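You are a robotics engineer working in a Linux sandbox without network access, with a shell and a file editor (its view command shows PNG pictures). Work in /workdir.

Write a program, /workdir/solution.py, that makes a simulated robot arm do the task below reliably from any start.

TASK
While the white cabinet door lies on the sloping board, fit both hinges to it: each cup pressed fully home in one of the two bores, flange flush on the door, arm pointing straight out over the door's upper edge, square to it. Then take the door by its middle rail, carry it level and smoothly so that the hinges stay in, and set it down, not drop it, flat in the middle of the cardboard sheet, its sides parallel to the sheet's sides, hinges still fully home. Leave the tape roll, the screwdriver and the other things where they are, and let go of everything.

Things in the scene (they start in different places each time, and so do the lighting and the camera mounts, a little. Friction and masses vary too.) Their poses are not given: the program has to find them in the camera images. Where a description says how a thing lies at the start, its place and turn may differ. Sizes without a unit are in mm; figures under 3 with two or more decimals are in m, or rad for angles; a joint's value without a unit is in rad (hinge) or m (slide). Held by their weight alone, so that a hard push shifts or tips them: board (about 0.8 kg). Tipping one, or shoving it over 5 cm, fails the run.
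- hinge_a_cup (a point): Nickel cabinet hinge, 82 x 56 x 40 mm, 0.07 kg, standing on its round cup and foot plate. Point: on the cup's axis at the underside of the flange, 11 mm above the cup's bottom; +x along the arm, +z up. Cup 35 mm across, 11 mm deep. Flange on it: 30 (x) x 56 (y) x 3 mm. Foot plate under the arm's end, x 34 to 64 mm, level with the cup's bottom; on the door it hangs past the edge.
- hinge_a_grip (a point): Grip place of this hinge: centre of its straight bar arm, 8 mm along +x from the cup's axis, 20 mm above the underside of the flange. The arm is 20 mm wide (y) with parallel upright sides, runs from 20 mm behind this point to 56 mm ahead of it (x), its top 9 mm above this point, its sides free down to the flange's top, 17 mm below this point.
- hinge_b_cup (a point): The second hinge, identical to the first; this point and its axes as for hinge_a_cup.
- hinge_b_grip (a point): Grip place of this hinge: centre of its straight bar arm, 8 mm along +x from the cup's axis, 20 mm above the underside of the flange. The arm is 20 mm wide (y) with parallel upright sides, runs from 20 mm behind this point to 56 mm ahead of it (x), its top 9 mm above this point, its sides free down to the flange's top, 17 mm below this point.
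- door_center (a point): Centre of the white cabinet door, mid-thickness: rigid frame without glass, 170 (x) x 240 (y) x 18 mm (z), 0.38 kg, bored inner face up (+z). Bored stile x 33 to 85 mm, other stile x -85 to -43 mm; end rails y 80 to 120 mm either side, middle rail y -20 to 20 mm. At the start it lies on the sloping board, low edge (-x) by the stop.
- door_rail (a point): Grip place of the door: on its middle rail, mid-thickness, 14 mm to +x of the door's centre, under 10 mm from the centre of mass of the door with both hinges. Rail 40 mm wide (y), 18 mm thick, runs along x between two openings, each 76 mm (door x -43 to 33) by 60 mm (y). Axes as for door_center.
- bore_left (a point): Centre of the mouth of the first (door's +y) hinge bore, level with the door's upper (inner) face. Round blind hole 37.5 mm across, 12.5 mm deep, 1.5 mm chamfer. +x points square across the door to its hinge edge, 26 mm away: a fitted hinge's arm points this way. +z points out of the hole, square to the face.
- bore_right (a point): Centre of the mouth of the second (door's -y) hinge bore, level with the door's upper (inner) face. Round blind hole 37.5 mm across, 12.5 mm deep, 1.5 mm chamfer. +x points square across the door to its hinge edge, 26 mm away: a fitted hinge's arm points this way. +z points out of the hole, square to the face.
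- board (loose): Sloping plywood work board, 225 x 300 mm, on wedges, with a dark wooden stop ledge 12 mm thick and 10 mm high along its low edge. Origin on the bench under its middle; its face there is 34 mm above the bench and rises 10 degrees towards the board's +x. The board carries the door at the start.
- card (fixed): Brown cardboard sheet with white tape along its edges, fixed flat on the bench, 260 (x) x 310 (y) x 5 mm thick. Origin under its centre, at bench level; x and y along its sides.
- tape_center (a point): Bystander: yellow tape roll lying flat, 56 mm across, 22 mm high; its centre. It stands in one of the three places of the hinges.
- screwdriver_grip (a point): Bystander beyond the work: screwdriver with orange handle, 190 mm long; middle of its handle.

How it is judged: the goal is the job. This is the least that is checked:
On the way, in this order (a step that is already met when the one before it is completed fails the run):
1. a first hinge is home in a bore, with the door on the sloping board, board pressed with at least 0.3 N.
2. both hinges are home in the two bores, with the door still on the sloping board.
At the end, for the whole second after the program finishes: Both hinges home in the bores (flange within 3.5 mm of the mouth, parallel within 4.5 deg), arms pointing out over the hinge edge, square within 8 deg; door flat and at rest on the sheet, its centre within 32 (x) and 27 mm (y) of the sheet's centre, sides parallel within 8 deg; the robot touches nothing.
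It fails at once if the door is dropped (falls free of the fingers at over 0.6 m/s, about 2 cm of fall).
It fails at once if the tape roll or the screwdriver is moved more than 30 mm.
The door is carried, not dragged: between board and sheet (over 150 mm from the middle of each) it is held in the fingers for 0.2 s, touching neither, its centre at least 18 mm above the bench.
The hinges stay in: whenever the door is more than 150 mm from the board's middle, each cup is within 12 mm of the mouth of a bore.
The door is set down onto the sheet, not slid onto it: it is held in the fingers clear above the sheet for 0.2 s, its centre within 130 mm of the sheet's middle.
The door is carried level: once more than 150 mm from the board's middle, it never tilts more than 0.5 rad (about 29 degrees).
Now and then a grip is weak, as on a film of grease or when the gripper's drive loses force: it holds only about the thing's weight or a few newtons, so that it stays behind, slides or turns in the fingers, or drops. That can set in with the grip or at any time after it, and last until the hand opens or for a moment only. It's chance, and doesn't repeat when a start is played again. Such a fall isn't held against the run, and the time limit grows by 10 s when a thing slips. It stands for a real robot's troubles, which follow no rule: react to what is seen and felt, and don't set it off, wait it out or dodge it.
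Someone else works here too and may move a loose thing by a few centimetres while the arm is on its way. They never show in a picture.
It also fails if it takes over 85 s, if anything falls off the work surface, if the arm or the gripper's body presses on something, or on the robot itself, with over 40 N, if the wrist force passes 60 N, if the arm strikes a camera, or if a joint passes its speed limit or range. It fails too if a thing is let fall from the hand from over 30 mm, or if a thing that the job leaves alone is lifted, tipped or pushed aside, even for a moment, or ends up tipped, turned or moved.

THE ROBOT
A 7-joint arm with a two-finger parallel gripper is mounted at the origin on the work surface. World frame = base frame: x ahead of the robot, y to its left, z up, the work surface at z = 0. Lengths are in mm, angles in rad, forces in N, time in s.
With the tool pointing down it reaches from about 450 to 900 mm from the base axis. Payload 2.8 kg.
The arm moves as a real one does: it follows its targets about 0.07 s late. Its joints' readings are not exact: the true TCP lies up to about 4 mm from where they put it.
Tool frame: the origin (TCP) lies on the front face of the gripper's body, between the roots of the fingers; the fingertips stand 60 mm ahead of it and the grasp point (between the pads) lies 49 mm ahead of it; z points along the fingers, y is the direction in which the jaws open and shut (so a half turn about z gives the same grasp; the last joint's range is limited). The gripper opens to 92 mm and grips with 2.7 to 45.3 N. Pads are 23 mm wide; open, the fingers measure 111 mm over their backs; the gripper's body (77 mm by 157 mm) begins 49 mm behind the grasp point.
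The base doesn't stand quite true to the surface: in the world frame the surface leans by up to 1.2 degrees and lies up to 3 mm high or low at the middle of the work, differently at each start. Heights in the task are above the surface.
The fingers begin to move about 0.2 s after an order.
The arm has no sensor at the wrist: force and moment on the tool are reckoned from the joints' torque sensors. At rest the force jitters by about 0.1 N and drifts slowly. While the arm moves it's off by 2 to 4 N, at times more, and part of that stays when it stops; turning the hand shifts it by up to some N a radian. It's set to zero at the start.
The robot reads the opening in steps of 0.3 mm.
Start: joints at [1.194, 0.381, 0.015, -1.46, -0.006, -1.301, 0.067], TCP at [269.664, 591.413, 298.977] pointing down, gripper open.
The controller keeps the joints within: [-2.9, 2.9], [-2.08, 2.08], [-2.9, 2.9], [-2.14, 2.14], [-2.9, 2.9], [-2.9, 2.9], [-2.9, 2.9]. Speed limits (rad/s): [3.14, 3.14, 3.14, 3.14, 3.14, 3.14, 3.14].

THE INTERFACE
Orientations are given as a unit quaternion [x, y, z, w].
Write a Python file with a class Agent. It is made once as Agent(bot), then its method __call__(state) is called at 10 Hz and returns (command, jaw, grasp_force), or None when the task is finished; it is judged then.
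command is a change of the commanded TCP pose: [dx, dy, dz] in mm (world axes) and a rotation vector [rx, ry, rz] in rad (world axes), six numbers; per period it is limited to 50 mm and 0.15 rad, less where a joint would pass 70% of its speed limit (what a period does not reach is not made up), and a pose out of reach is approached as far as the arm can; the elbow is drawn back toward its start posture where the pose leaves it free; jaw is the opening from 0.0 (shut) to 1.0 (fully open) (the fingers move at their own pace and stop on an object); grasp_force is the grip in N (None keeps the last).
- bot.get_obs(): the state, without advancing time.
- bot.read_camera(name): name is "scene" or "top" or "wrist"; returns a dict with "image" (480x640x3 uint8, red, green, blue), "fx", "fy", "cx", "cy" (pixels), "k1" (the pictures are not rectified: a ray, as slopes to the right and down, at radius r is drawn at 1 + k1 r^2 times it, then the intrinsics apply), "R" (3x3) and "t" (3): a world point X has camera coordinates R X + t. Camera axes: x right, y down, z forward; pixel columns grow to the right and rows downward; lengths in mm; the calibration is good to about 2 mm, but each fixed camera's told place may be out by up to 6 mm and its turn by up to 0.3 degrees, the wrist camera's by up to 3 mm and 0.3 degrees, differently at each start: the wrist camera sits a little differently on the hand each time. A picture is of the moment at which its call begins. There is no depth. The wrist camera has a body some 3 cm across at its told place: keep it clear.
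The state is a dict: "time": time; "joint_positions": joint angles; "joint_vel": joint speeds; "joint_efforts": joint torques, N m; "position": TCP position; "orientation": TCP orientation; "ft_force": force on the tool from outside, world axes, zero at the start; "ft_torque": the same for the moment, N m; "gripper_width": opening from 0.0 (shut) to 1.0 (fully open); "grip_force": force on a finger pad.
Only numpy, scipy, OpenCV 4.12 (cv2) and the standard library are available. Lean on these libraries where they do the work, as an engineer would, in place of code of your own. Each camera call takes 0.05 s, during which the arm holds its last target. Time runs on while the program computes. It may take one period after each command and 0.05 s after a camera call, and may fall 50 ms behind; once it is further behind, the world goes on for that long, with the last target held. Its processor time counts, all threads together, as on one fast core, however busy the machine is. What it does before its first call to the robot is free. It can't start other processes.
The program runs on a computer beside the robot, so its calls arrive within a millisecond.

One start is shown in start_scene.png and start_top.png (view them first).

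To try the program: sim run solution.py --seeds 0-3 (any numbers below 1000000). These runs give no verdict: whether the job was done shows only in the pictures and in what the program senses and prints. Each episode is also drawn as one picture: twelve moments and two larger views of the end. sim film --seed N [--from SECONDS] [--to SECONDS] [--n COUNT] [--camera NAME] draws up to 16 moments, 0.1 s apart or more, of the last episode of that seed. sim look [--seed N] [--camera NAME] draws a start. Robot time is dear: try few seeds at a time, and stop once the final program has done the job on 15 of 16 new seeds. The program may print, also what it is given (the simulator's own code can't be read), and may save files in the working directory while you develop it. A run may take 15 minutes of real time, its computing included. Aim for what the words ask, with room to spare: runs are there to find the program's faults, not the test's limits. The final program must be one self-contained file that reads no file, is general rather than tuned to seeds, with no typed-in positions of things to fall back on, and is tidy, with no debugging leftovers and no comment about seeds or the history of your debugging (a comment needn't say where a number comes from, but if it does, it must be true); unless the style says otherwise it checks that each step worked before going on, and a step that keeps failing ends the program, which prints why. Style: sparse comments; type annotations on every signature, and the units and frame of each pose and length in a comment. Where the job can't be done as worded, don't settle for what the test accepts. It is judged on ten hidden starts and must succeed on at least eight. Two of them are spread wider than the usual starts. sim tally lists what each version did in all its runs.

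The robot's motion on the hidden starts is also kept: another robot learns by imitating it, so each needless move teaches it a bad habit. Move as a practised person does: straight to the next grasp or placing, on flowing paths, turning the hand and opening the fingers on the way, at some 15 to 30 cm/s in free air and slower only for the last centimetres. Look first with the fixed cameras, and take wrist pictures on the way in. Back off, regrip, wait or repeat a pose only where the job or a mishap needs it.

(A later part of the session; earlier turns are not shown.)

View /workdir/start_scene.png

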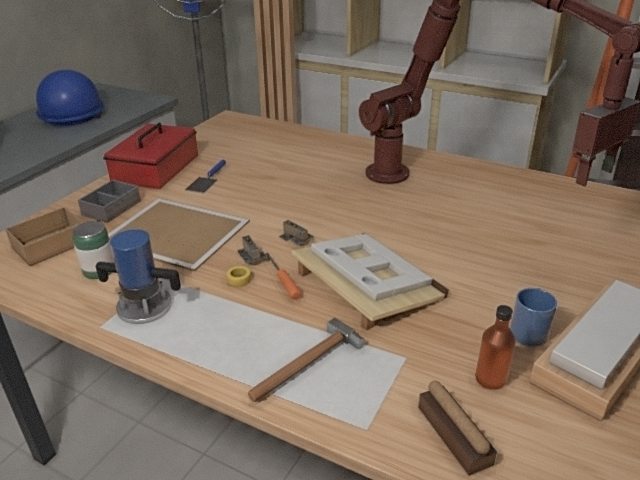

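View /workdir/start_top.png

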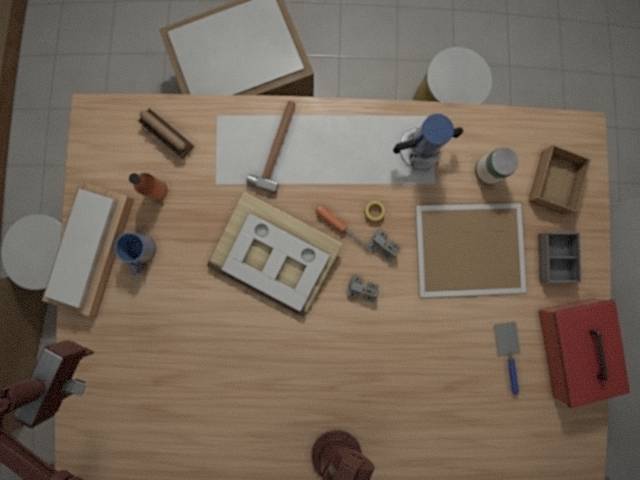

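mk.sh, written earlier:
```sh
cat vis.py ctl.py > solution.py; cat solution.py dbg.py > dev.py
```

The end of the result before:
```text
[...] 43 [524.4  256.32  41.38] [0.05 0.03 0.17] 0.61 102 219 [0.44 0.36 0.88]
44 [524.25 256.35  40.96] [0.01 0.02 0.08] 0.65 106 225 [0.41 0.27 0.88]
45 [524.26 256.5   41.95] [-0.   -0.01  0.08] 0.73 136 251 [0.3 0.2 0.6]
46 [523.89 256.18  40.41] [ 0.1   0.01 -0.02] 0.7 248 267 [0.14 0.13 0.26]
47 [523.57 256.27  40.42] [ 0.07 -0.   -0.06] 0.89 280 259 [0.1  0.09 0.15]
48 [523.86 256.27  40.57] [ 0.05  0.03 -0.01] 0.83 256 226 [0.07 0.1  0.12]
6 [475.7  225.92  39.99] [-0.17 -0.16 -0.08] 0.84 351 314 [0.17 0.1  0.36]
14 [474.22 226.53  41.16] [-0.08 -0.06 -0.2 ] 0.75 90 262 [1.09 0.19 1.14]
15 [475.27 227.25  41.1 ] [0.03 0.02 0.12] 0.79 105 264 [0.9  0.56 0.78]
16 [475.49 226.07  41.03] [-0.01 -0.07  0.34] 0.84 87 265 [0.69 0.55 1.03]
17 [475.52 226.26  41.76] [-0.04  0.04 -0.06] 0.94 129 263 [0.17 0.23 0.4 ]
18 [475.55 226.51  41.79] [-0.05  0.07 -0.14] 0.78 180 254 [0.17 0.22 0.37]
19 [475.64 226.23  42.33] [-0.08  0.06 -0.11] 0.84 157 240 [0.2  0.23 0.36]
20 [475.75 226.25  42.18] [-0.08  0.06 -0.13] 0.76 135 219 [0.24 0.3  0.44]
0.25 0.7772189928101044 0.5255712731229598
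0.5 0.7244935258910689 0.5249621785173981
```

```bash
cd /workdir; python3 - <<'E'
s=open('vis.py').read()
a=s.index('    np.vstack([rect(18.5');b=s.index('    [Layer(6,')
s=s[:a]+'''    np.vstack([rect(18.9, 52.9, -4.05, 4.05, 29.2, DARK, 2),
               disc(47.9, 0, 29.8, 3.3, BRASS), disc(28, 0, 29.8, 3.3, BRASS),
               rect(-10.5, 62.5, -8.5, 8.5, 28.8, ANY, 3, 0.3),
               rect(-14.4, 14.4, -27.4, 27.4, 2.8, ANY, 3, 0.5), rect(34.6, 63.4, -24.4, 24.4, -7.7, ANY, 3, 0.5),
               *[disc(0, side * 22, 3.2, 3.95, DARK) for side in (1, -1)],
               *[disc(48.9, side * 18, -7.1, 3.5, DARK) for side in (1, -1)]]),
'''+s[b:]
s=s.replace("22.4, 3","22, 3").replace("18.2, -7","18, -7").replace("(18.5, 24, -4, 4), (31, 45, -4, 4)","(19, 24.5, -4, 4), (31.5, 44.5, -4, 4)")
open('vis.py','w').write(s)
E
cat > c.py <<'E'
from dv import *
ims=[]
for tag,i in(('720_5794',16),('720_5794',23),('720_5794',40),('720_5794',46),('535_5819',43),('535_5819',33)):
    d=pickle.load(open(f'd/r_{tag}.pkl','rb'));c=d['pics'][i]
    n,ok,T,sup,cnt,hid=[e for e in c['ev'] if e[0]=='door'][0]
    v=View(c,View(c).camera@d['mount']);v.hidden=np.unpackbits(hid).reshape(480,640)
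    e=refine(v,DOOR,Estimate(T,spread((2,2,2),(.3,.3,.5))),(8,4,2,2));E=in_sight(v,DOOR,e.pose);o,con,nr=edge_offsets(v,E,e.pose,3)
    im=cv2.resize(v.image[150:400,:,::-1],None,fx=2,fy=2,interpolation=cv2.INTER_CUBIC)
    for u,a,b,n in zip(v.project(e.pose,E[:,:3]),o,con,nr):
        p=((u+.5)*2-.5-[0,300]);col=(255,0,0) if b<.04 else (0,200,0) if abs(a)<.9 else (0,0,255)
        cv2.line(im,tuple(np.rint(p).astype(int)),tuple(np.rint(p+n*a*6*(b>.04)).astype(int)),col,1);cv2.circle(im,tuple(np.rint(p).astype(int)),1,col,-1)
    ims.append(im)
cv2.imwrite('v.png',np.vstack([np.hstack(ims[i:i+2]) for i in(0,2,4)]))
E
python3 c.py
```

View /workdir/v.png

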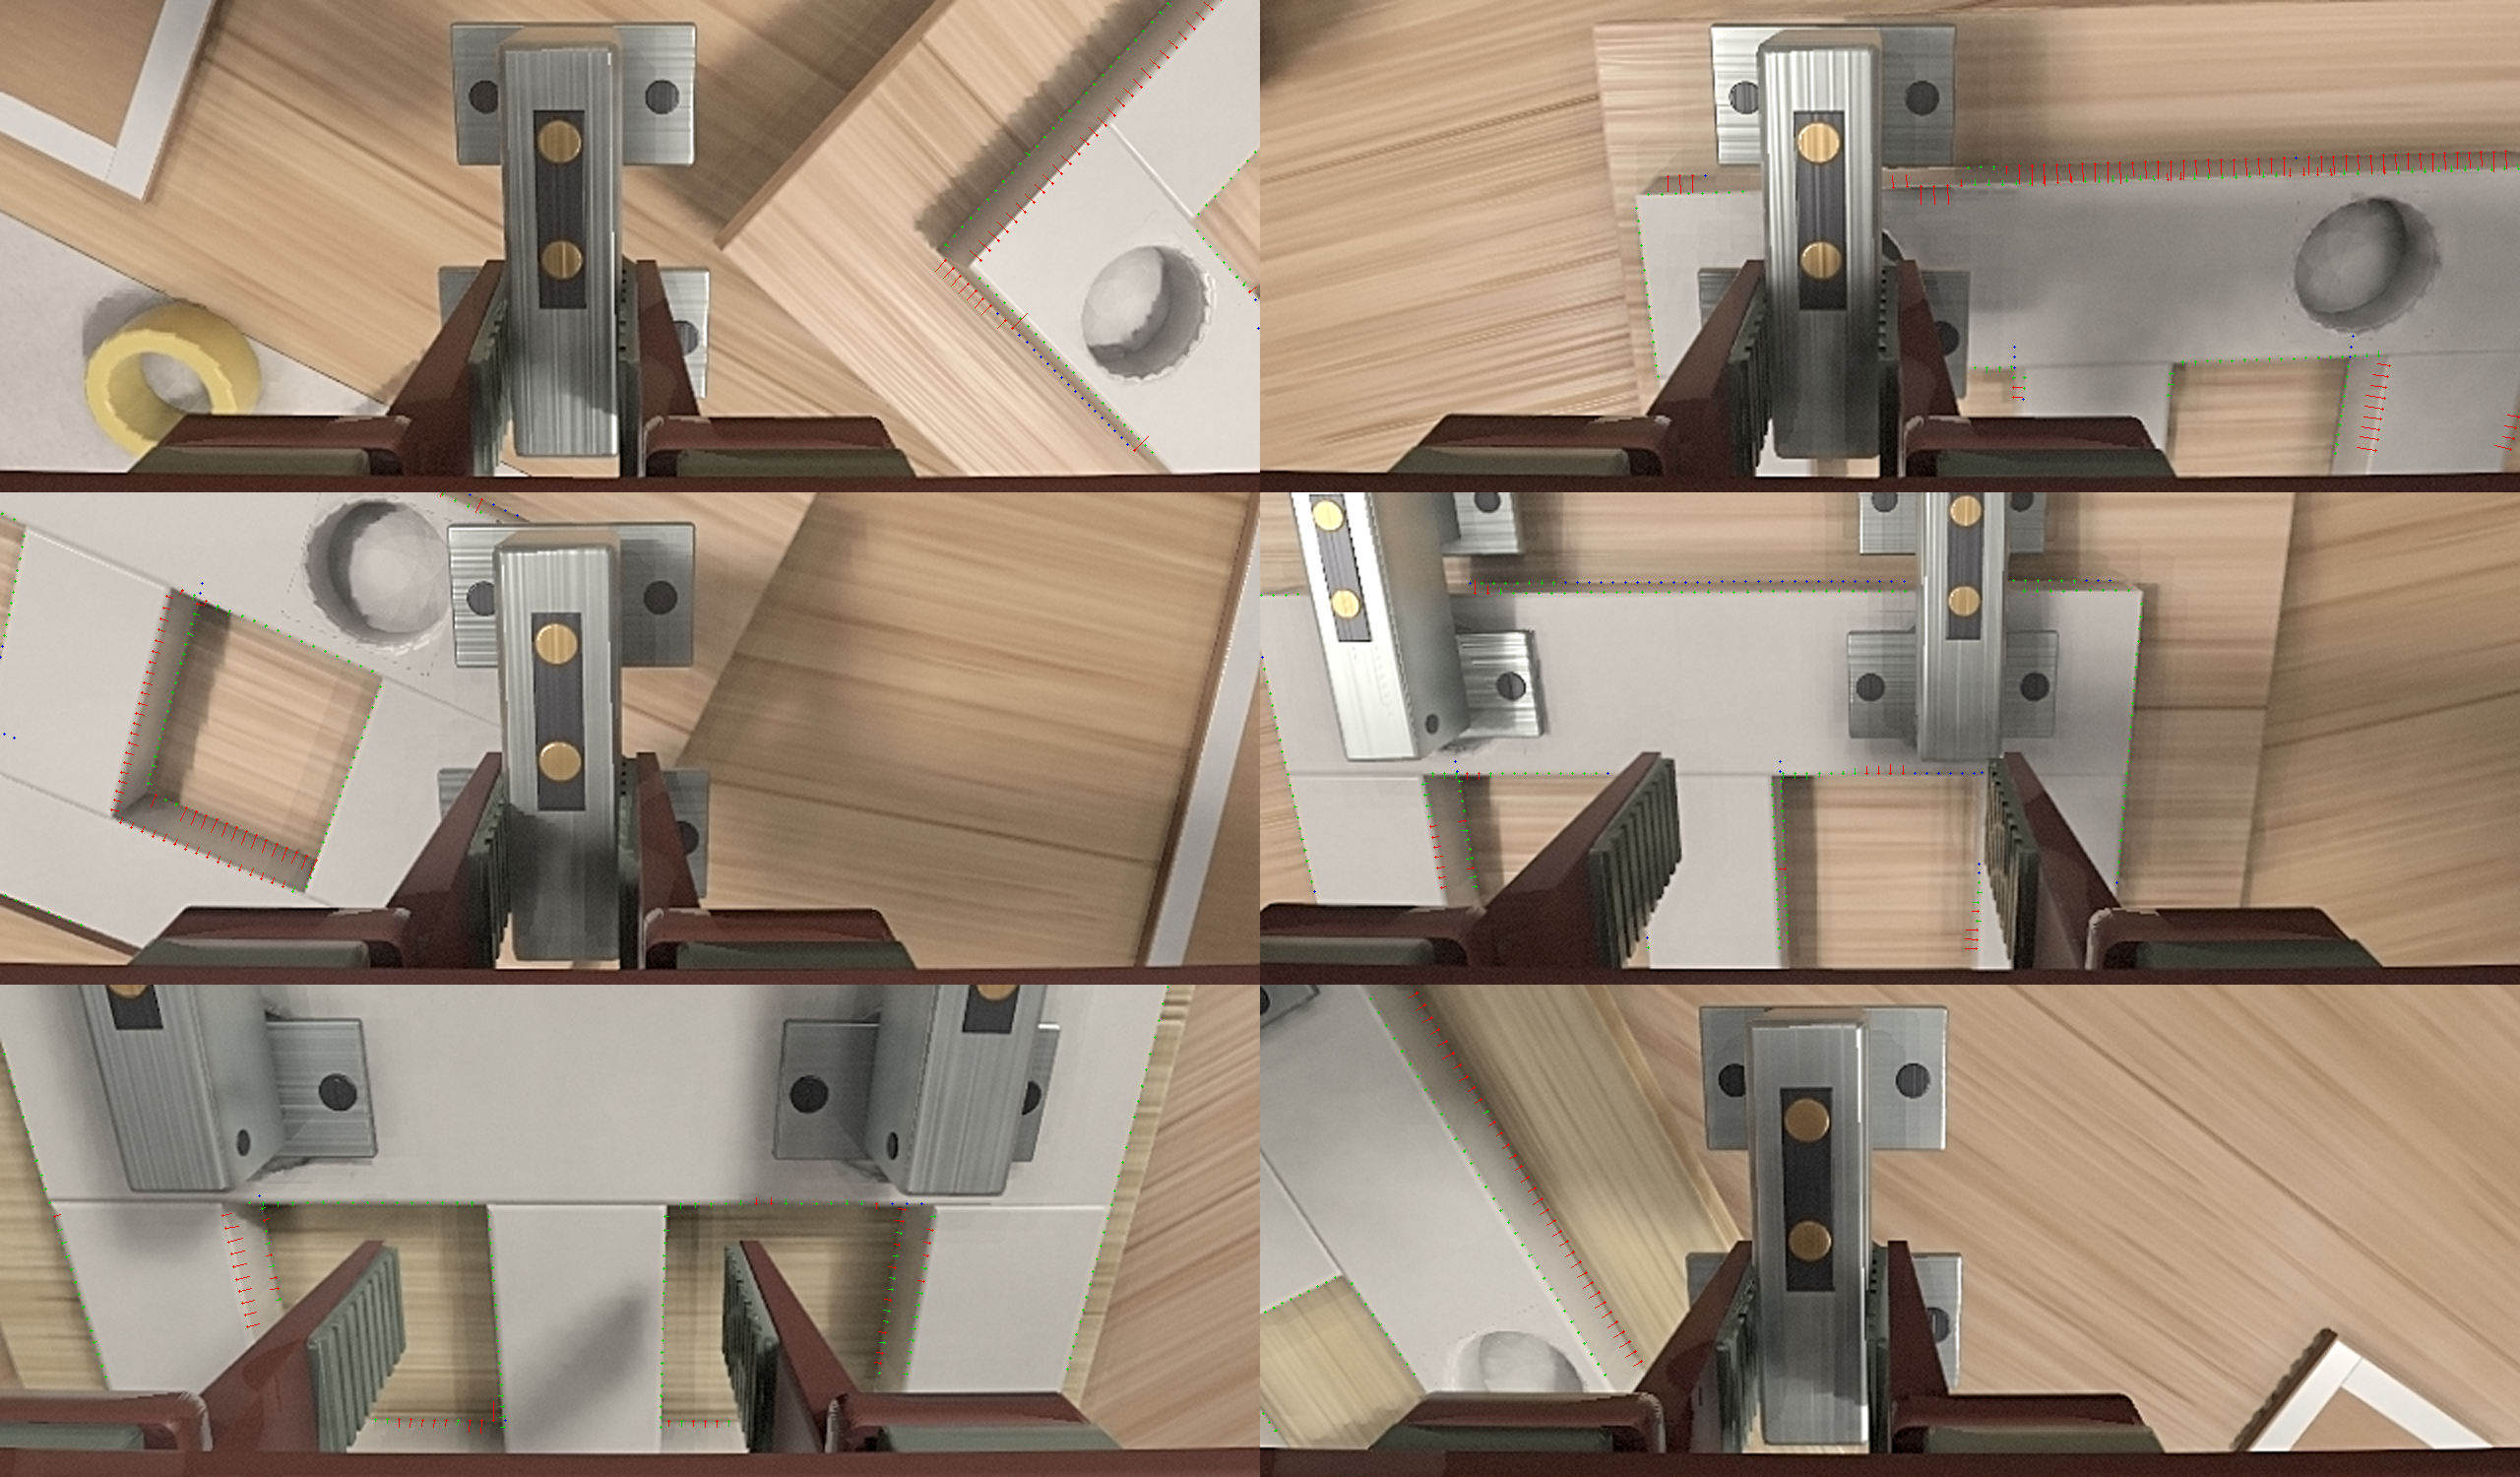

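```bash
cd /workdir; python3 - <<'E'
s=open('vis.py').read()
a=s.index("        # Where a side wall shows");b=s.index("    if model.solid is not None:")
s=s[:a]+'''        # Where a side wall shows, its bevelled top and its foot are two edges, both less sure.
        sight = eye - edges[:, :3]
        width = (sight * edges[:, 6:9]).sum(1) * model.wall * view.focal[0] / sight[:, 2] ** 2
        thin, top, foot = edges[(width >= 0.7) & (width < 5)], edges[width >= 5], edges[width >= 5]
        thin[:, 2] -= 0.3 * model.wall
        top[:, :3] -= 0.4 * top[:, 6:9]
        foot[:, 2] -= model.wall
        foot[:, 9:12] = ANY
        thin[:, 12], top[:, 12], foot[:, 12] = 0.15, 0.6, 0.15
        edges = np.vstack([edges[width < 0.7], thin, top, foot])
'''+s[b:]
a=s.index("    found = (np.abs(offset");b=s.index("def pattern(") if s.index("def pattern(")<s.index("def greyness") else s.index("def greyness")
s=s[:a]+'''    found = (np.abs(offset - jacobian @ step) < 1.2) & (contrast > 0.04)
    along_x = np.abs(edges[:, 3]) > 0.7
    support = min(edges[way & found, 12].sum() / (edges[way, 12].sum() + 1) for way in (along_x, ~along_x))
    return Estimate(frame, np.linalg.inv(info), float(support), len(edges))


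'''+s[b:]
s=s.replace("# share of the edges in sight that were found in place","# share of the edges in sight found in place, in the worse of two directions")
s=s.replace("rect(-84.8, 84.8, -119.8, 119.8, 8.7,","rect(-84.9, 84.9, -119.9, 119.9, 8.8,").replace("rect(-43.2, 33.2, 19.8, 80.2, 8.7,","rect(-43.1, 33.1, 19.9, 80.1, 8.8,").replace("rect(-43.2, 33.2, -80.2, -19.8, 8.7,","rect(-43.1, 33.1, -80.1, -19.9, 8.8,")
open('vis.py','w').write(s)

s=open('ctl.py').read()
s=s.replace('''class Mishap(Exception):
    """A step did not work."""
''','''class Mishap(Exception):
    """A step did not work."""


class Lost(Mishap):
    """A thing is no longer where the program can see or feel it."""
''')
s=s.replace('''        first = risen + out * max(route.height - risen[2], bend) if route.rise else risen
        second = gate + into * max(route.height - gate[2], bend, 0.4 * (first[2] - gate[2]))
''','''        height = min(route.height, max(risen[2], gate[2]) + gap)
        first = risen + out * max(height - risen[2], bend) if route.rise else risen
        second = gate + into * max(height - gate[2], bend, min(0.4 * (first[2] - gate[2]), gap))
''').replace("route.end_speed + 3.2 *","route.end_speed + 3.8 *")
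a=s.index("    def back_off(");b=s.index("    def press(")
s=s[:a]+'''    def brake(self) -> Steps:
        last = self.target - self.trail[-2][1] if len(self.trail) > 1 else np.zeros(6)
        if np.linalg.norm(last[:3]) > 10:
            for share in (0.5, 0.2):
                yield self.step(self.target + share * last, False)

    def back_off(self, distance: float) -> Steps:
        """Withdraw along the hand's axis, mm."""
        for share in np.diff(1 - np.cos(np.linspace(0, np.pi, 2 + int(np.sqrt(distance) * 0.7)))) / 2:
            yield self.slide(distance * share)

    def travel(self, goal: Callable[[], Array], route: Route, look: Callable[[], bool] | None = None,
               each: Callable[[Path, float], None] | None = None) -> Generator[Command, None, bool]:
        """Follow a route to a hand pose (mm, world) that look() keeps up to date on the way.

        look() tells whether it saw the goal; the hand enters only on a recent sighting.
        Returns whether the hand was stopped by a contact on entering.
        """
        path = Path(self.target, to_vector(goal()), route)
        shift, drift = np.zeros(6), np.zeros(6)
        t, looked, seen, waited, rest = 0.0, -9.0, -9.0, 0, self.resting_force()
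        while t < path.duration:
            if each:
                each(path, t)
            left = path.gate - t
            if look is None:
                seen = self.time
            elif left > -0.15 and t > 0.7 * path.clear and self.time - looked > (0.19 if left < 0.6 else 0.49):
                looked = self.time
                if look():
                    seen = looked
                self.time = self.clock()
            wanted = to_vector(goal(), path.end[5]) - path.end
            if abs(path.end[5] + wanted[5] - to_vector(goal())[5]) > 1 and abs(wanted[5]) > 0.15:
                wanted = to_vector(goal()) - path.end
            drift += limited(limited(0.6 * (wanted - shift), 12, 0.09) - drift, 5, 0.04)
            shift += drift
            behind = max(np.linalg.norm((wanted - shift)[:3]) / 100, np.linalg.norm((wanted - shift)[3:]) / 0.8)
            pace = 1.0
            if left > 0:
                if behind > 0.03 or self.time - seen > 0.6:
                    pace = min(1.0, left / (behind + 0.3))
                    waited += left < 0.3 and behind < 0.03
                if waited > 8:
                    raise Lost("the goal is not in sight")
                rest = self.resting_force()
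                if t > path.clear and np.linalg.norm(self.forces[-1] - rest) > 16:
                    raise Mishap("the hand met something on the way")
            elif behind > 0.08:
                raise Mishap("the goal moved at the last moment")
            elif self.push(rest) > 6:
                return True
            t += PERIOD * pace
            yield self.step(path.at(t) + path.progress(t) * shift)
        return False

'''+s[b:]
a=s.index("# ---------------------------------------------------------------- the task")
s=s[:a]+'''# ---------------------------------------------------------------- the scene

DOOR_ON_BENCH = pose((-17, 0, 40.2), (0, -SLOPE, 0))  # mm, board frame
DOOR_ON_CARD = pose((0, 0, 5 + FACE_Z))  # mm, card frame
BORES = [pose((BORE_X, y, FACE_Z)) for y in (BORE_Y, -BORE_Y)]  # mm, door frame
IN_HAND = spread((2, 0.5, 2), (0.5, 3, 0.5))
GOOD_FIT, FAIR_FIT = 0.72, 0.55


def best(*fits: Estimate) -> Estimate:
    return max(fits, key=lambda fit: fit.support)


class Scene:
    """What the cameras tell of the door, the hinges and the sheet. Poses in mm, world frame."""

    def __init__(self, bot: Any) -> None:
        self.bot = bot
        self.bench = np.eye(4)  # some frame on the work surface
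        self.bench_known = False
        self.survey(View(bot.read_camera("top")))
        self.calibrate()

    def survey(self, top: View) -> None:
        score, door = search(top, DOOR, pose((560, 150, 42)), (300, 420), np.radians(np.arange(-78, 79, 6)), 8)[0]
        if score < 0.2:
            raise Mishap("the door is not in the top picture")
        rough = Estimate(door @ pose(rotvec=(0, -SLOPE, 0)), spread((8, 8, 1), (0.3, 0.3, 5)))
        self.door = Estimate(refine(top, DOOR, rough, (4, 2, 2)).pose, spread((8, 8, 5), (0.8, 0.8, 2)))

        score, card = search(top, CARD, pose((560, -150, 0)), (300, 420), np.radians(np.arange(-60, 61, 3)), 6)[0]
        if score < 0.15:
            raise Mishap("the cardboard sheet is not in the top picture")
        rough = Estimate(card, spread((6, 6, 1), (0.2, 0.2, 3)))
        self.card = Estimate(refine(top, CARD, rough, (3, 2, 2)).pose, spread((6, 6, 2), (0.4, 0.4, 0.7)))

        between = pose((580, (door[1, 3] + card[1, 3]) / 2, 11))
        self.hinges: list[Estimate] = []
        for score, frame in search_hinges(top, between, (260, abs(door[1, 3] - card[1, 3]) / 2), 20):
            middle = hinge_middle(frame)
            on_board = (np.abs(apply(inv(door), middle)[:2]) < (100, 135)).all()
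            taken = any(np.linalg.norm(middle - hinge_middle(hinge.pose)) < 45 for hinge in self.hinges)
            if score > 0.8 and not on_board and not taken and len(self.hinges) < 2:
                self.hinges.append(Estimate(frame, spread((8, 8, 4), (0.7, 0.7, 5))))
        if len(self.hinges) < 2:
            raise Mishap("two hinges are not in the top picture")
        # The nearer hinge goes first, into the bore that the second need not be carried over.
        self.hinges.sort(key=lambda hinge: np.linalg.norm(hinge.pose[:2, 3] - door[:2, 3]))
        self.bores = sorted(BORES, key=lambda bore: -np.linalg.norm((door @ bore - self.hinges[1].pose)[:2, 3]))

    def calibrate(self) -> None:
        """Find how the wrist camera truly sits on the hand, from the open fingers in its picture."""
        tool = tool_pose(self.bot.get_obs())
        self.shot = self.bot.read_camera("wrist")
        view = View(self.shot)
        prior = Estimate(tool, spread((2, 2, 2), (0.05, 0.05, 0.1)))
        fit = best(*(refine(view, FINGERS, prior, (10, 6, 3, 2), tool @ pose((x, 0, 0))) for x in (-2, 0, 2)))
        self.camera_in_hand = TOOL_IN_HAND @ inv(fit.pose if fit.support > 0.45 else tool) @ view.camera
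        self.mount_error = inv(TOOL_IN_HAND @ inv(tool) @ view.camera) @ self.camera_in_hand  # camera frame

    def in_view(self, arm: Arm, model: Model, frame: Array) -> int:
        """How many edge samples a wrist picture would show now."""
        view = View(self.shot, arm.hand @ self.camera_in_hand)
        view.hide(arm.hand @ TOOL_IN_HAND, hand_hulls(arm.width))
        return len(in_sight(view, model, frame))

    def picture(self, arm: Arm) -> tuple[View, Array]:
        """A wrist picture with the gripper masked, and the hand's pose at its moment."""
        shot = self.bot.read_camera("wrist")
        view = View(shot, View(shot).camera @ self.mount_error)
        hand = view.camera @ inv(self.camera_in_hand)
        view.hide(hand @ TOOL_IN_HAND, hand_hulls(arm.width))
        return view, hand

    def is_home(self, index: int) -> bool:
        off = twist(inv(self.door.pose @ self.bores[index]) @ self.hinges[index].pose)
        return bool(np.linalg.norm(off[:2]) < 4 and -5 < off[2] < 2.8
                    and np.linalg.norm(off[3:5]) < np.radians(3.5) and abs(off[5]) < np.radians(5.5))

    def is_placed(self) -> bool:
        off = twist(inv(self.card.pose @ DOOR_ON_CARD) @ self.door.pose)
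        return bool(np.linalg.norm(off[:2]) < 18 and np.linalg.norm(off[3:]) < np.radians(5))

    def move_door(self, door: Estimate) -> None:
        """Take a new pose of the door; the hinges that sit in it go along."""
        for index, hinge in enumerate(self.hinges):
            if self.is_home(index):
                hinge.pose = door.pose @ inv(self.door.pose) @ hinge.pose
        self.door = door

    def flat(self, frame: Array, height: float) -> Array:
        """The pose laid flat at a height (mm) above the work surface."""
        local = inv(self.bench) @ frame
        return self.bench @ pose((local[0, 3], local[1, 3], height), (0, 0, heading(local)))

    def masked(self, view: View, door: Array, held: int | None = None) -> View:
        """The view without the hinges, for a door that may have moved to that pose."""
        view = copy(view)
        view.hidden = view.hidden.copy()
        for index, hinge in enumerate(self.hinges):
            rides = index != held and self.is_home(index)
            view.hide(door @ inv(self.door.pose) @ hinge.pose if rides else hinge.pose, HINGE_HULLS)
        return view

    def see_door(self, view: View, held: int | None = None) -> bool:
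        """Update the resting door; search afresh if it is not where it was."""
        known = self.door
        clear = self.masked(view, known.pose, held)
        edges = in_sight(clear, DOOR, known.pose)
        if len(edges) < 70 or (np.abs(edges[:, 3]) > 0.7).sum() < 8:
            return False
        prior = Estimate(known.pose, known.cov + spread((0.7, 0.7, 0.5), (0.08, 0.08, 0.12)))
        fit = refine(clear, DOOR, prior, (5, 3, 2) if known.count else (12, 6, 3, 2))
        if fit.support < GOOD_FIT:
            loose = spread((5, 5, 2.5), (0.8, 0.8, 3))
            for _, frame in search(clear, DOOR, known.pose, (64, 64), np.radians(np.arange(-20, 21, 4)), 4, 3):
                again = refine(self.masked(view, frame, held), DOOR, Estimate(frame, loose), (12, 7, 4, 2, 2))
                if again.support > fit.support + 0.1 and again.count >= 70:
                    fit = again
        if fit.support < FAIR_FIT:
            return False
        self.move_door(fit)
        return True

    def see_bench(self, view: View) -> None:
        """The door on its board tells the height and lean of the work surface."""
        if self.see_door(view):
            self.bench, self.bench_known = self.door.pose @ inv(DOOR_ON_BENCH), True
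            for thing, height in ((self.card, 0), *((hinge, 11) for hinge in self.hinges)):
                if thing.count == 0:
                    thing.pose = self.flat(thing.pose, height)

    def find_hinge(self, view: View, index: int, plane: Array, span: float, cov: Array) -> Estimate:
        """Search within span (mm) on a plane for a hinge that is not the other one."""
        fit = Estimate(self.hinges[index].pose, cov)
        for _, frame in search_hinges(view, plane, (span, span), 4):
            own, other = (np.linalg.norm(hinge_middle(frame) - hinge_middle(self.hinges[i].pose)) for i in (index, 1 - index))
            if other > min(own, 40) and fit.support < GOOD_FIT:
                again = refine(view, HINGE, Estimate(frame, cov), (6, 4, 2, 2))
                fit = best(fit, again) if again.count >= 90 else fit
        return fit

    def see_hinge(self, view: View, index: int) -> bool:
        """Update a resting hinge; search afresh if it is not where it was."""
        known = self.hinges[index]
        if len(in_sight(view, HINGE, known.pose)) < 100:
            return False
        fit = Estimate(known.pose, known.cov)
        if known.count:
            fit = refine(view, HINGE, Estimate(known.pose, known.cov + spread((0.8, 0.8, 0.8), (0.2, 0.2, 0.4))), (6, 3, 2))
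        if fit.support < GOOD_FIT:
            fit = best(fit, self.find_hinge(view, index, known.pose @ pose((25, 0, 0)), 80, spread((3, 3, 3), (1, 1, 3))))
        if fit.support < FAIR_FIT:
            return False
        self.hinges[index] = fit
        return True

    def see_card(self, view: View) -> None:
        view.hide(self.door.pose, DOOR_HULLS)
        for hinge in self.hinges:
            view.hide(hinge.pose, HINGE_HULLS)
        prior = Estimate(self.card.pose, self.card.cov + spread((1, 1, 0.3), (0.03, 0.03, 0.1)))
        fit = refine(view, CARD, prior, (14, 8, 4, 2))
        if fit.support > FAIR_FIT:
            self.card = fit

    def loaded_door(self, view: View) -> Model:
        """The edges that the view shows of the door and its hinges, as one body in the door's frame."""
        parts = [in_sight(self.masked(view, self.door.pose), DOOR, self.door.pose)]
        for hinge in self.hinges:
            edges, place = in_sight(view, HINGE, hinge.pose), inv(self.door.pose) @ hinge.pose
            parts.append(np.c_[apply(place, edges[:, :3]), edges[:, 3:6] @ place[:3, :3].T,
                               edges[:, 6:9] @ place[:3, :3].T, edges[:, 9:]])
        return Model(np.vstack(parts))

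    def recover_door(self, view: View) -> bool:
        """Search widely for a door that may have fallen and may lie askew."""
        fit, loose = Estimate(self.door.pose, self.door.cov), spread((10, 10, 12), (7, 7, 5))
        for height in (12, 28, 44):
            for _, frame in search(view, DOOR, self.flat(self.door.pose, height), (130, 130), np.radians(np.arange(-45, 46, 5)), 6, 2):
                for lean in ((0, 0, 0), (0, -SLOPE, 0), (SLOPE, 0, 0), (-SLOPE, 0, 0)):
                    start = Estimate(frame @ pose(rotvec=lean), loose)
                    fit = best(fit, refine(self.masked(view, start.pose), DOOR, start, (14, 10, 6, 3, 2)))
        if fit.support < FAIR_FIT or fit.count < 200:
            return False
        self.move_door(fit)
        return True

    def recover_hinge(self, view: View, index: int) -> bool:
        """Search widely for a hinge that stands on the bench, the board or the door."""
        last = self.hinges[index].pose @ pose((25, 0, 0))
        x, y, _ = (inv(self.door.pose) @ last)[:3, 3]
        planes = [self.flat(last, 11)] + [self.door.pose @ pose((x, y, z)) for z in (2, 11, 20)]
        fit = best(*(self.find_hinge(view, index, plane, 170, spread((4, 4, 8), (8, 8, 4))) for plane in planes))
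        if fit.support < FAIR_FIT:
            return False
        self.hinges[index] = fit
        return True


class Held:
    """A thing in the fingers: where it was taken from and how it lies between the pads."""

    def __init__(self, origin: Array, hand: Array, width: float) -> None:
        self.origin = origin  # mm, world frame
        self.width = width  # mm
        self.taken = inv(hand) @ origin  # mm, hand frame
        self.fit = Estimate(self.taken, IN_HAND)  # mm, hand frame

    def see(self, view: View, hand: Array, model: Model) -> bool:
        """Update the pose in the hand, allowing for a slide or turn between the pads."""
        known = self.fit
        fit = refine(view, model, Estimate(hand @ known.pose, known.cov + IN_HAND / 30), (6, 3, 2))
        for pitch in np.radians((0, 7, -7, 15, -15, 24, 34)):
            if fit.support > GOOD_FIT:
                break
            for drop in (0, -5, -10, -15):
                frame = hand @ pose((0, 0, drop), (0, pitch, 0)) @ known.pose
                again = refine(view, model, Estimate(frame, 4 * IN_HAND), (12, 6, 3, 2))
                if again.support > fit.support + 0.05:
                    fit = again
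        if fit.support < FAIR_FIT:
            return False
        self.fit = Estimate(inv(hand) @ fit.pose, fit.cov, fit.support, fit.count)
        return True

    def slip(self) -> tuple[float, float]:
        """How far it has sunk (mm) and turned (rad) between the pads."""
        moved = twist(inv(self.fit.pose @ inv(self.taken)))
        return float(moved[2]), float(abs(moved[4]))


# ---------------------------------------------------------------- the task

HINGE_GRIP = pose((9, 0, 20))  # mm, hinge frame
RAIL_GRIP = pose((17, 0, 5))  # mm, door frame; keeps the fingertips off the board
HINGE_OPENING, RAIL_OPENING = 42.0, 64.0  # mm
WRIST_IN_HAND = pose((0, 0, 284))  # mm, hand frame: where the last three joint axes meet
MAX_MISHAPS = 6


def wrist_reach(hand: Array) -> float:
    """Distance of the wrist from the base axis, mm, for a hand pose in the world frame."""
    return float(np.linalg.norm((hand @ WRIST_IN_HAND)[:2, 3]))


class Agent:
    def __init__(self, bot: Any) -> None:
        self.bot = bot
        self.arm: Arm | None = None
        self.held: Held | None = None
        self.steps = self.job()

    def __call__(self, state: dict[str, Any]) -> Command | None:
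        if self.arm is not None:
            self.arm.sense(state)
        try:
            return next(self.steps, None)
        except Mishap as reason:
            print(f"Giving up: {reason}.")
            return None

    def job(self) -> Steps:
        self.scene = scene = Scene(self.bot)
        self.arm = Arm(self.bot)
        mishaps = 0
        while True:
            index = next((i for i in range(2) if not scene.is_home(i)), None)
            if index is None and scene.is_placed():
                print("Done: both hinges are home and the door lies on the sheet.")
                return
            try:
                if index is None:
                    yield from self.pick_door()
                    yield from self.place_door()
                else:
                    yield from self.pick_hinge(index)
                    yield from self.insert_hinge(index)
            except Mishap as reason:
                mishaps += 1
                print(f"Mishap at {self.arm.time:.1f} s: {reason}.")
                yield from self.let_go(index)
                if mishaps > MAX_MISHAPS:
                    raise
                if isinstance(reason, Lost):
                    yield from self.look_around(index)

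    def route(self, rise: float, height: float, entry: float) -> Route:
        """A route for the empty hand (mm); it starts straight only if the fingers are still low."""
        return Route(rise if self.arm.target[2] < height - 20 else 0, height, entry)

    def grasp(self, goal: Callable[[], Array], route: Route, look: Callable[[], bool],
              opening: float, width: float, grip: float) -> Steps:
        """Reach a hand pose (mm, world) with the fingers open (mm) and close on a width (mm)."""
        def fingers(path: Path, t: float) -> None:
            if t > path.duration - 0.2:
                self.arm.opening, self.arm.grip = 0.0, grip
            elif t >= path.clear:
                self.arm.opening = opening

        if (yield from self.arm.travel(goal, route, look, fingers)):
            raise Mishap("the fingers met something")
        self.arm.opening = 0.0
        yield from self.arm.close(width)

    def feel(self, path: Path, t: float) -> None:
        if self.arm.width < self.held.width - 6:
            raise Lost("it slipped out of the fingers")

    def pick_hinge(self, index: int) -> Steps:
        scene, arm = self.scene, self.arm

        def look() -> bool:
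            door_shows = not scene.bench_known and scene.in_view(arm, DOOR, scene.door.pose) > 280
            if not door_shows and scene.in_view(arm, HINGE, scene.hinges[index].pose) < 100:
                return False
            view, _ = scene.picture(arm)
            if door_shows:
                scene.see_bench(view)
            return scene.see_hinge(view, index)

        route = self.route(28, max(scene.hinges[index].pose[2, 3] + 100, scene.door.pose[2, 3] + 85), 32)
        yield from self.grasp(lambda: scene.hinges[index].pose @ HINGE_GRIP, route, look, HINGE_OPENING, 20, 22)
        self.held = Held(scene.hinges[index].pose, arm.hand, 20)

    def insert_hinge(self, index: int) -> Steps:
        scene, arm, held = self.scene, self.arm, self.held

        def goal() -> Array:
            return scene.door.pose @ scene.bores[index] @ pose((0, 0, 1.5)) @ inv(held.fit.pose)

        def see_both() -> bool:
            view, hand = scene.picture(arm)
            if not held.see(view, hand, HINGE):
                raise Lost("the hinge is not where the fingers took it")
            scene.hinges[index] = Estimate(hand @ held.fit.pose, held.fit.cov, held.fit.support, held.fit.count)
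            return scene.see_door(view, index)

        def look() -> bool:
            seen = see_both()
            sunk, turned = held.slip()
            just_lifted = np.linalg.norm((scene.hinges[index].pose - held.origin)[:3, 3]) < 50
            if sunk > (4 if just_lifted else 9) or turned > (0.12 if just_lifted or wrist_reach(goal()) < 415 else 0.35):
                raise Mishap("the hinge slips in the fingers")
            return seen

        over_other = scene.is_home(1 - index) and passes_near(held.origin, goal(), scene.hinges[1 - index].pose, 105)
        route = Route(40, scene.door.pose[2, 3] + (115 if over_other else 85), 17, end_speed=7)
        for _ in range(3):
            if not (yield from arm.travel(goal, route, look, self.feel)):
                yield from arm.press(3, 5, 6)
            see_both()
            if scene.is_home(index):
                yield from arm.release(HINGE_OPENING)
                self.held = None
                return
            route = Route(20, 0, 17, end_speed=7)
        raise Mishap("the cup does not go home")

    def pick_door(self) -> Steps:
        scene, arm = self.scene, self.arm

        def look() -> bool:
            view, _ = scene.picture(arm)
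            if not scene.see_door(view):
                return False
            if scene.door.count > 200:
                for index in range(2):
                    if scene.see_hinge(view, index) and not scene.is_home(index):
                        raise Mishap("a hinge is not home")
            return True

        # Close to the base the arm cannot lean as far as the door does.
        upright = pose(rotvec=(0, np.clip((462 - wrist_reach(scene.door.pose @ RAIL_GRIP)) / 284, 0, SLOPE), 0))
        route = self.route(26, scene.door.pose[2, 3] + 85, 30)
        yield from self.grasp(lambda: scene.door.pose @ RAIL_GRIP @ upright, route, look, RAIL_OPENING, 40, 45)
        self.held = Held(scene.door.pose, arm.hand, 40)

    def place_door(self) -> Steps:
        scene, arm, held = self.scene, self.arm, self.held

        def follow(hand: Array) -> None:
            scene.move_door(Estimate(hand @ held.fit.pose, IN_HAND, held.fit.support, held.fit.count))

        def look() -> bool:
            view, hand = scene.picture(arm)
            follow(hand)
            seen = held.see(view, hand, scene.loaded_door(view))
            follow(hand)
            sunk, turned = held.slip()
            just_lifted = np.linalg.norm((scene.door.pose - held.origin)[:2, 3]) < 40
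            if just_lifted and (not seen or sunk > 4 or turned > 0.12):
                raise Mishap("the door slips in the fingers")
            scene.see_card(view)
            return True

        def goal() -> Array:
            return scene.card.pose @ DOOR_ON_CARD @ pose((0, 0, 3)) @ inv(held.fit.pose)

        route = Route(22, max(held.origin[2, 3], scene.bench[2, 3] + 40) + 48, 14, speed=220, accel=400, end_speed=10)
        if not (yield from arm.travel(goal, route, look, self.feel)) and not (yield from arm.press(5, 20, 10)):
            raise Lost("the door did not meet the sheet")
        follow(arm.hand)
        yield from arm.release(RAIL_OPENING)
        self.held = None
        yield from arm.back_off(65)
        view, _ = scene.picture(arm)
        if not (scene.see_door(view) and scene.see_hinge(view, 0) and scene.see_hinge(view, 1)):
            raise Lost("the door and its hinges are not as they were set down")

    def let_go(self, index: int | None) -> Steps:
        """After a mishap: put back what is still in the fingers, open them and draw back."""
        scene, arm, held = self.scene, self.arm, self.held
        self.held = None
        if held is not None:
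            last = arm.hand @ held.fit.pose
            yield from arm.brake()
            if arm.width > held.width - 6:
                yield from self.put_back(held, index is None)
                last = held.origin
            thing = Estimate(last, spread((4, 4, 3), (1.5, 1.5, 4)))
            if index is None:
                scene.move_door(thing)
            else:
                scene.hinges[index] = thing
        else:
            yield from arm.brake()
        yield from arm.release(RAIL_OPENING if index is None else HINGE_OPENING)
        yield from arm.back_off(35)

    def put_back(self, held: Held, is_door: bool) -> Steps:
        """Lower a slipping thing onto the place it was taken from."""
        arm = self.arm
        rest = held.origin @ inv(held.fit.pose if is_door else held.taken)
        above = float((inv(rest) @ to_pose(arm.target))[2, 3])
        if np.linalg.norm((inv(rest) @ to_pose(arm.target))[:2, 3]) > 8 or above > 45:
            above = 15 if is_door else 35
            route = Route(15, self.scene.door.pose[2, 3] + (0 if is_door else 85), 10, speed=200, accel=500)
            yield from arm.travel(lambda: rest @ pose((0, 0, above)), route)
        floor = rest[2, 3] - (3 if is_door else 0)
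        if (yield from arm.press(4, arm.target[2] - floor, 25)) and not is_door:
            arm.grip = 3.0  # lets a hinge that has turned swivel flat
            yield from arm.hold(2)
            yield from arm.press(4, arm.target[2] - floor, 25)

    def look_around(self, index: int | None) -> Steps:
        """Rise over a lost hinge (or the door, for None) and search for it and for the rest."""
        scene, arm = self.scene, self.arm
        last = scene.door.pose if index is None else scene.hinges[index].pose
        for height in (240, 300):
            above = to_pose(np.r_[last[:2, 3], height, 0, 0, arm.target[5]]) @ pose((-15, 0, 0))
            yield from arm.travel(lambda: above, Route(0, 0, 0, end_speed=60))
            view, _ = scene.picture(arm)
            door_seen = scene.see_door(view) or index is None and scene.recover_door(view)
            if index is None:
                found = door_seen and all(scene.see_hinge(view, i) or scene.recover_hinge(view, i) for i in range(2))
            else:
                found = scene.recover_hinge(view, index)
            if found:
                return
        raise Mishap("the door with its hinges is not to be found" if index is None else "the hinge is not to be found upright")
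'''
s=s.replace('''def limited(''','''def tool_pose(state: dict[str, Any]) -> Array:
    """The TCP's pose, mm, world frame."""
    return pose(state["position"], Rotation.from_quat(state["orientation"]).as_rotvec())


def passes_near(start: Array, end: Array, thing: Array, distance: float) -> bool:
    """Whether the straight way between two poses comes within a distance (mm) of a third, in plan."""
    way = np.linspace(start[:2, 3], end[:2, 3], 30)
    return bool(np.linalg.norm(way - thing[:2, 3], axis=1).min() < distance)


def limited(''',1).replace('''        tool = pose(state["position"], Rotation.from_quat(state["orientation"]).as_rotvec())
        self.hand = tool @''','''        self.hand = tool_pose(state) @''')
open('ctl.py','w').write(s)
s=open('vis.py').read().replace("from dataclasses","from copy import copy\nfrom dataclasses");open('vis.py','w').write(s)
E
cat > dbg.py <<'E'


import pickle, os, time as _time
np.set_printoptions(precision=2, suppress=True, linewidth=190)
_A = Agent; G = {}
class _Bot:
    def __init__(s, bot): s.bot = bot; s.pics = []
    def get_obs(s): return s.bot.get_obs()
    def read_camera(s, n):
        st = s.bot.get_obs(); c = s.bot.read_camera(n); s.pics.append({**c, 'name': n, 'st': st, 'ev': []}); return c
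def say(*a, loud=False):
    s = G['a']; m = f"{s.arm.time if s.arm else 0:6.2f} " + ' '.join(str(x) for x in a); s.txt.append(m)
    if loud: print(m)
class Agent(_A):
    def __init__(s, bot):
        G['a'] = s; s.log = []; s.txt = []; s.phase = ''; s.t0 = 0; _A.__init__(s, _Bot(bot))
    def tamper(s, st, r): return r
    def __call__(s, st):
        t = _time.process_time()
        try: r = _A.__call__(s, st)
        except Exception:
            import traceback; print(traceback.format_exc()); r = None
        if r is not None: r = s.tamper(st, r)
        s.log.append((st, r, s.arm.target.copy() if s.arm else None, _time.process_time() - t))
        if r is None:
            for n in ('wrist', 'top'): s.bot.read_camera(n)
            c = s.bot.pics[0]; tag = '%.0f_%.0f' % tuple(abs(c['t'][:2] * 10)); sc = s.scene
            f = lambda T: (lambda o: f"{o[:3].round(1)}{np.degrees(o[3:]).round(1)}")(twist(T))
            print('tag', tag, 'maxcpu', round(max(l[3] for l in s.log[1:] or s.log), 3), 'door', f(inv(sc.card.pose @ DOOR_ON_CARD) @ sc.door.pose), 'cardfit', round(sc.card.support, 2))
            print('hinges', *[f(inv(sc.door.pose @ sc.bores[i]) @ sc.hinges[i].pose) for i in range(2)], 'seats', *G.get('seat', []))
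            pickle.dump(dict(log=s.log, pics=s.bot.pics, txt=s.txt, mount=sc.mount_error, cih=sc.camera_in_hand), open(f'd/r_{tag}.pkl', 'wb'))
            open(f'd/r_{tag}.txt', 'w').write('\n'.join(s.txt) + '\n')
        return r
def _ev(name, ok, e, T, view):
    P = G['a'].bot.pics; P[-1]['ev'].append((name, ok, T.copy(), e.support, e.count, np.packbits(view.hidden)))
    say(' pic', len(P) - 1, name, ok, twist(e.pose)[:3], np.degrees(to_vector(e.pose, 0)[3:]), round(e.support, 2), e.count)
def _m(cls, n, post):
    o = getattr(cls, n)
    def f(s, *a):
        r = o(s, *a); post(s, r, *a); return r
    setattr(cls, n, f)
for _n in ('see_door', 'recover_door'): _m(Scene, _n, lambda s, r, v, h=None: _ev('door', r, s.door, s.door.pose, s.masked(v, s.door.pose, h)))
for _n in ('see_hinge', 'recover_hinge'): _m(Scene, _n, lambda s, r, v, i: _ev('hinge', r, s.hinges[i], s.hinges[i].pose, v))
_m(Scene, 'see_card', lambda s, r, v: _ev('card', s.card.count > 0, s.card, s.card.pose, v))
_m(Held, 'see', lambda s, r, v, h, m: _ev('heldH' if m is HINGE else 'heldD', r, s.fit, h @ s.fit.pose, v))
def _wrap(n):
    def f(s, *a, **k):
        say(n); s.phase = n; s.t0 = s.arm.time
        try: r = yield from getattr(_A, n)(s, *a, **k)
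        except Mishap as e: say('MISHAP in', n, e); raise
        if n == 'insert_hinge':
            sc = s.scene; G.setdefault('seat', []).append(twist(inv(sc.door.pose @ sc.bores[a[0]]) @ sc.hinges[a[0]].pose)[:3].round(1))
        return r
    setattr(Agent, n, f)
for _n in ('pick_hinge', 'insert_hinge', 'pick_door', 'place_door', 'let_go', 'put_back', 'look_around'): _wrap(_n)
E
sed -i "s/m=DOOR if n in('door','heldD') else HINGE/m=DOOR if n in('door','heldD') else CARD if n=='card' else HINGE/" show.py
sh mk.sh; mkdir -p old; mv d/r_* old/; sim run dev.py --seeds 0-3
```

```text
seed 0: stopped at 37.41 s: the program stopped with an error, or used up its computing time (37.41 s, 1.76 s of it while the program computed)
  peaks (forces smoothed over 0.04 s; joint_speed as a share of its limit): {'wrist_N': 7.84, 'joint_speed': 0.59}
  printed:
    Traceback (most recent call last):
      File "/workdir/dev.py", line 1114, in __call__
        pickle.dump(dict(log=s.log, pics=s.bot.pics, txt=s.txt, mount=sc.mount_error, cih=sc.camera_in_hand), open(f'd/r_{tag}.pkl', 'wb'))
        ~~~~~~~~~~~^^^^^^^^^^^^^^^^^^^^^^^^^^^^^^^^^^^^^^^^^^^^^^^^^^^^^^^^^^^^^^^^^^^^^^^^^^^^^^^^^^^^^^^^^^^^^^^^^^^^^^^^^^^^^^^^^^^^^^^^
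    OSError: [Errno 27] File too large
    Mishap at 13.9 s: the hinge slips in the fingers.
    Done: both hinges are home and the door lies on the sheet.
    tag 570_5839 maxcpu 0.246 door [-5.  -0.3  3.9][0.3 2.3 0.3] cardfit 0.64
    hinges [-0.2  0.8  0.6][-0.  -0.   0.2] [0.4 0.7 0.5][-0.  -0.1 -0. ] seats [-0.9  0.   0.4] [-0.2  0.  -0.3] [-0.2  0.8  0.6] [0.4 0.7 0.5]
seed 1: stopped at 31.84 s: the program stopped with an error, or used up its computing time (31.84 s, 1.94 s of it while the program computed)
  peaks (forces smoothed over 0.04 s; joint_speed as a share of its limit): {'wrist_N': 9.11, 'joint_speed': 0.56}
  printed:
    Traceback (most recent call last):
      File "/workdir/dev.py", line 1114, in __call__
        pickle.dump(dict(log=s.log, pics=s.bot.pics, txt=s.txt, mount=sc.mount_error, cih=sc.camera_in_hand), open(f'd/r_{tag}.pkl', 'wb'))
        ~~~~~~~~~~~^^^^^^^^^^^^^^^^^^^^^^^^^^^^^^^^^^^^^^^^^^^^^^^^^^^^^^^^^^^^^^^^^^^^^^^^^^^^^^^^^^^^^^^^^^^^^^^^^^^^^^^^^^^^^^^^^^^^^^^^
    OSError: [Errno 27] File too large
    Done: both hinges are home and the door lies on the sheet.
    tag 790_5790 maxcpu 0.246 door [-3.6 -2.6  4.2][ 0.3  2.  -0.5] cardfit 0.62
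    hinges [-0.3  0.   1.6][-0.  -0.   0.1] [-0.2  0.2  0.7][0.  0.  0.1] seats [ 0.1 -0.7 -1. ] [ 0.1 -0.5  0.5] [-0.3  0.   1.6] [-0.2  0.2  0.7]
seed 2: stopped at 40.73 s: the program stopped with an error, or used up its computing time (40.73 s, 3.77 s of it while the program computed)
  peaks (forces smoothed over 0.04 s; joint_speed as a share of its limit): {'wrist_N': 21.04, 'joint_speed': 0.52}; upsets: ['hinge_a was moved 19 mm at 3.2 s']
  printed:
    Traceback (most recent call last):
      File "/workdir/dev.py", line 1114, in __call__
        pickle.dump(dict(log=s.log, pics=s.bot.pics, txt=s.txt, mount=sc.mount_error, cih=sc.camera_in_hand), open(f'd/r_{tag}.pkl', 'wb'))
        ~~~~~~~~~~~^^^^^^^^^^^^^^^^^^^^^^^^^^^^^^^^^^^^^^^^^^^^^^^^^^^^^^^^^^^^^^^^^^^^^^^^^^^^^^^^^^^^^^^^^^^^^^^^^^^^^^^^^^^^^^^^^^^^^^^^
    OSError: [Errno 27] File too large
    Mishap at 13.0 s: the hinge is not where the fingers took it.
    Done: both hinges are home and the door lies on the sheet.
    tag 445_5869 maxcpu 0.888 door [-0.3 -0.4  1.5][0.4 2.5 0.9] cardfit 0.0
    hinges [-0.5  0.2  0.5][0.  0.  0.1] [-0.6  0.1  0.5][-0.  -1.   0.1] seats [-0.3 -0.4  0.2] [-1.1  0.4  1.5] [-0.5  0.2  0.5] [-0.6  0.1  0.5]
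seed 3: stopped at 35.17 s: the program stopped with an error, or used up its computing time (35.17 s, 2.02 s of it while the program computed)
  peaks (forces smoothed over 0.04 s; joint_speed as a share of its limit): {'wrist_N': 13.57, 'joint_speed': 0.32}; upsets: ['hinge_a was moved 25 mm at 2.6 s']
  printed:
    Traceback (most recent call last):
      File "/workdir/dev.py", line 1114, in __call__
        pickle.dump(dict(log=s.log, pics=s.bot.pics, txt=s.txt, mount=sc.mount_error, cih=sc.camera_in_hand), open(f'd/r_{tag}.pkl', 'wb'))
        ~~~~~~~~~~~^^^^^^^^^^^^^^^^^^^^^^^^^^^^^^^^^^^^^^^^^^^^^^^^^^^^^^^^^^^^^^^^^^^^^^^^^^^^^^^^^^^^^^^^^^^^^^^^^^^^^^^^^^^^^^^^^^^^^^^^
    OSError: [Errno 27] File too large
    Done: both hinges are home and the door lies on the sheet.
    tag 656_5640 maxcpu 0.249 door [-2.1 -0.8  3. ][-0.1  1.   0.5] cardfit 0.78
    hinges [-0.5 -0.   0.2][-0.   0.1  0.2] [ 0.   0.8 -0.2][0.  0.  0.2] seats [-0.3  0.   0.2] [-1.1 -0.3  0.5] [-0.5 -0.   0.2] [ 0.   0.8 -0.2]
seed 0 drawn, picture: /workdir/pics/film_24_0.png
seed 1 drawn, picture: /workdir/pics/film_24_1.png
seed 2 drawn, picture: /workdir/pics/film_24_2.png
seed 3 drawn, picture: /workdir/pics/film_24_3.png
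4 run
```

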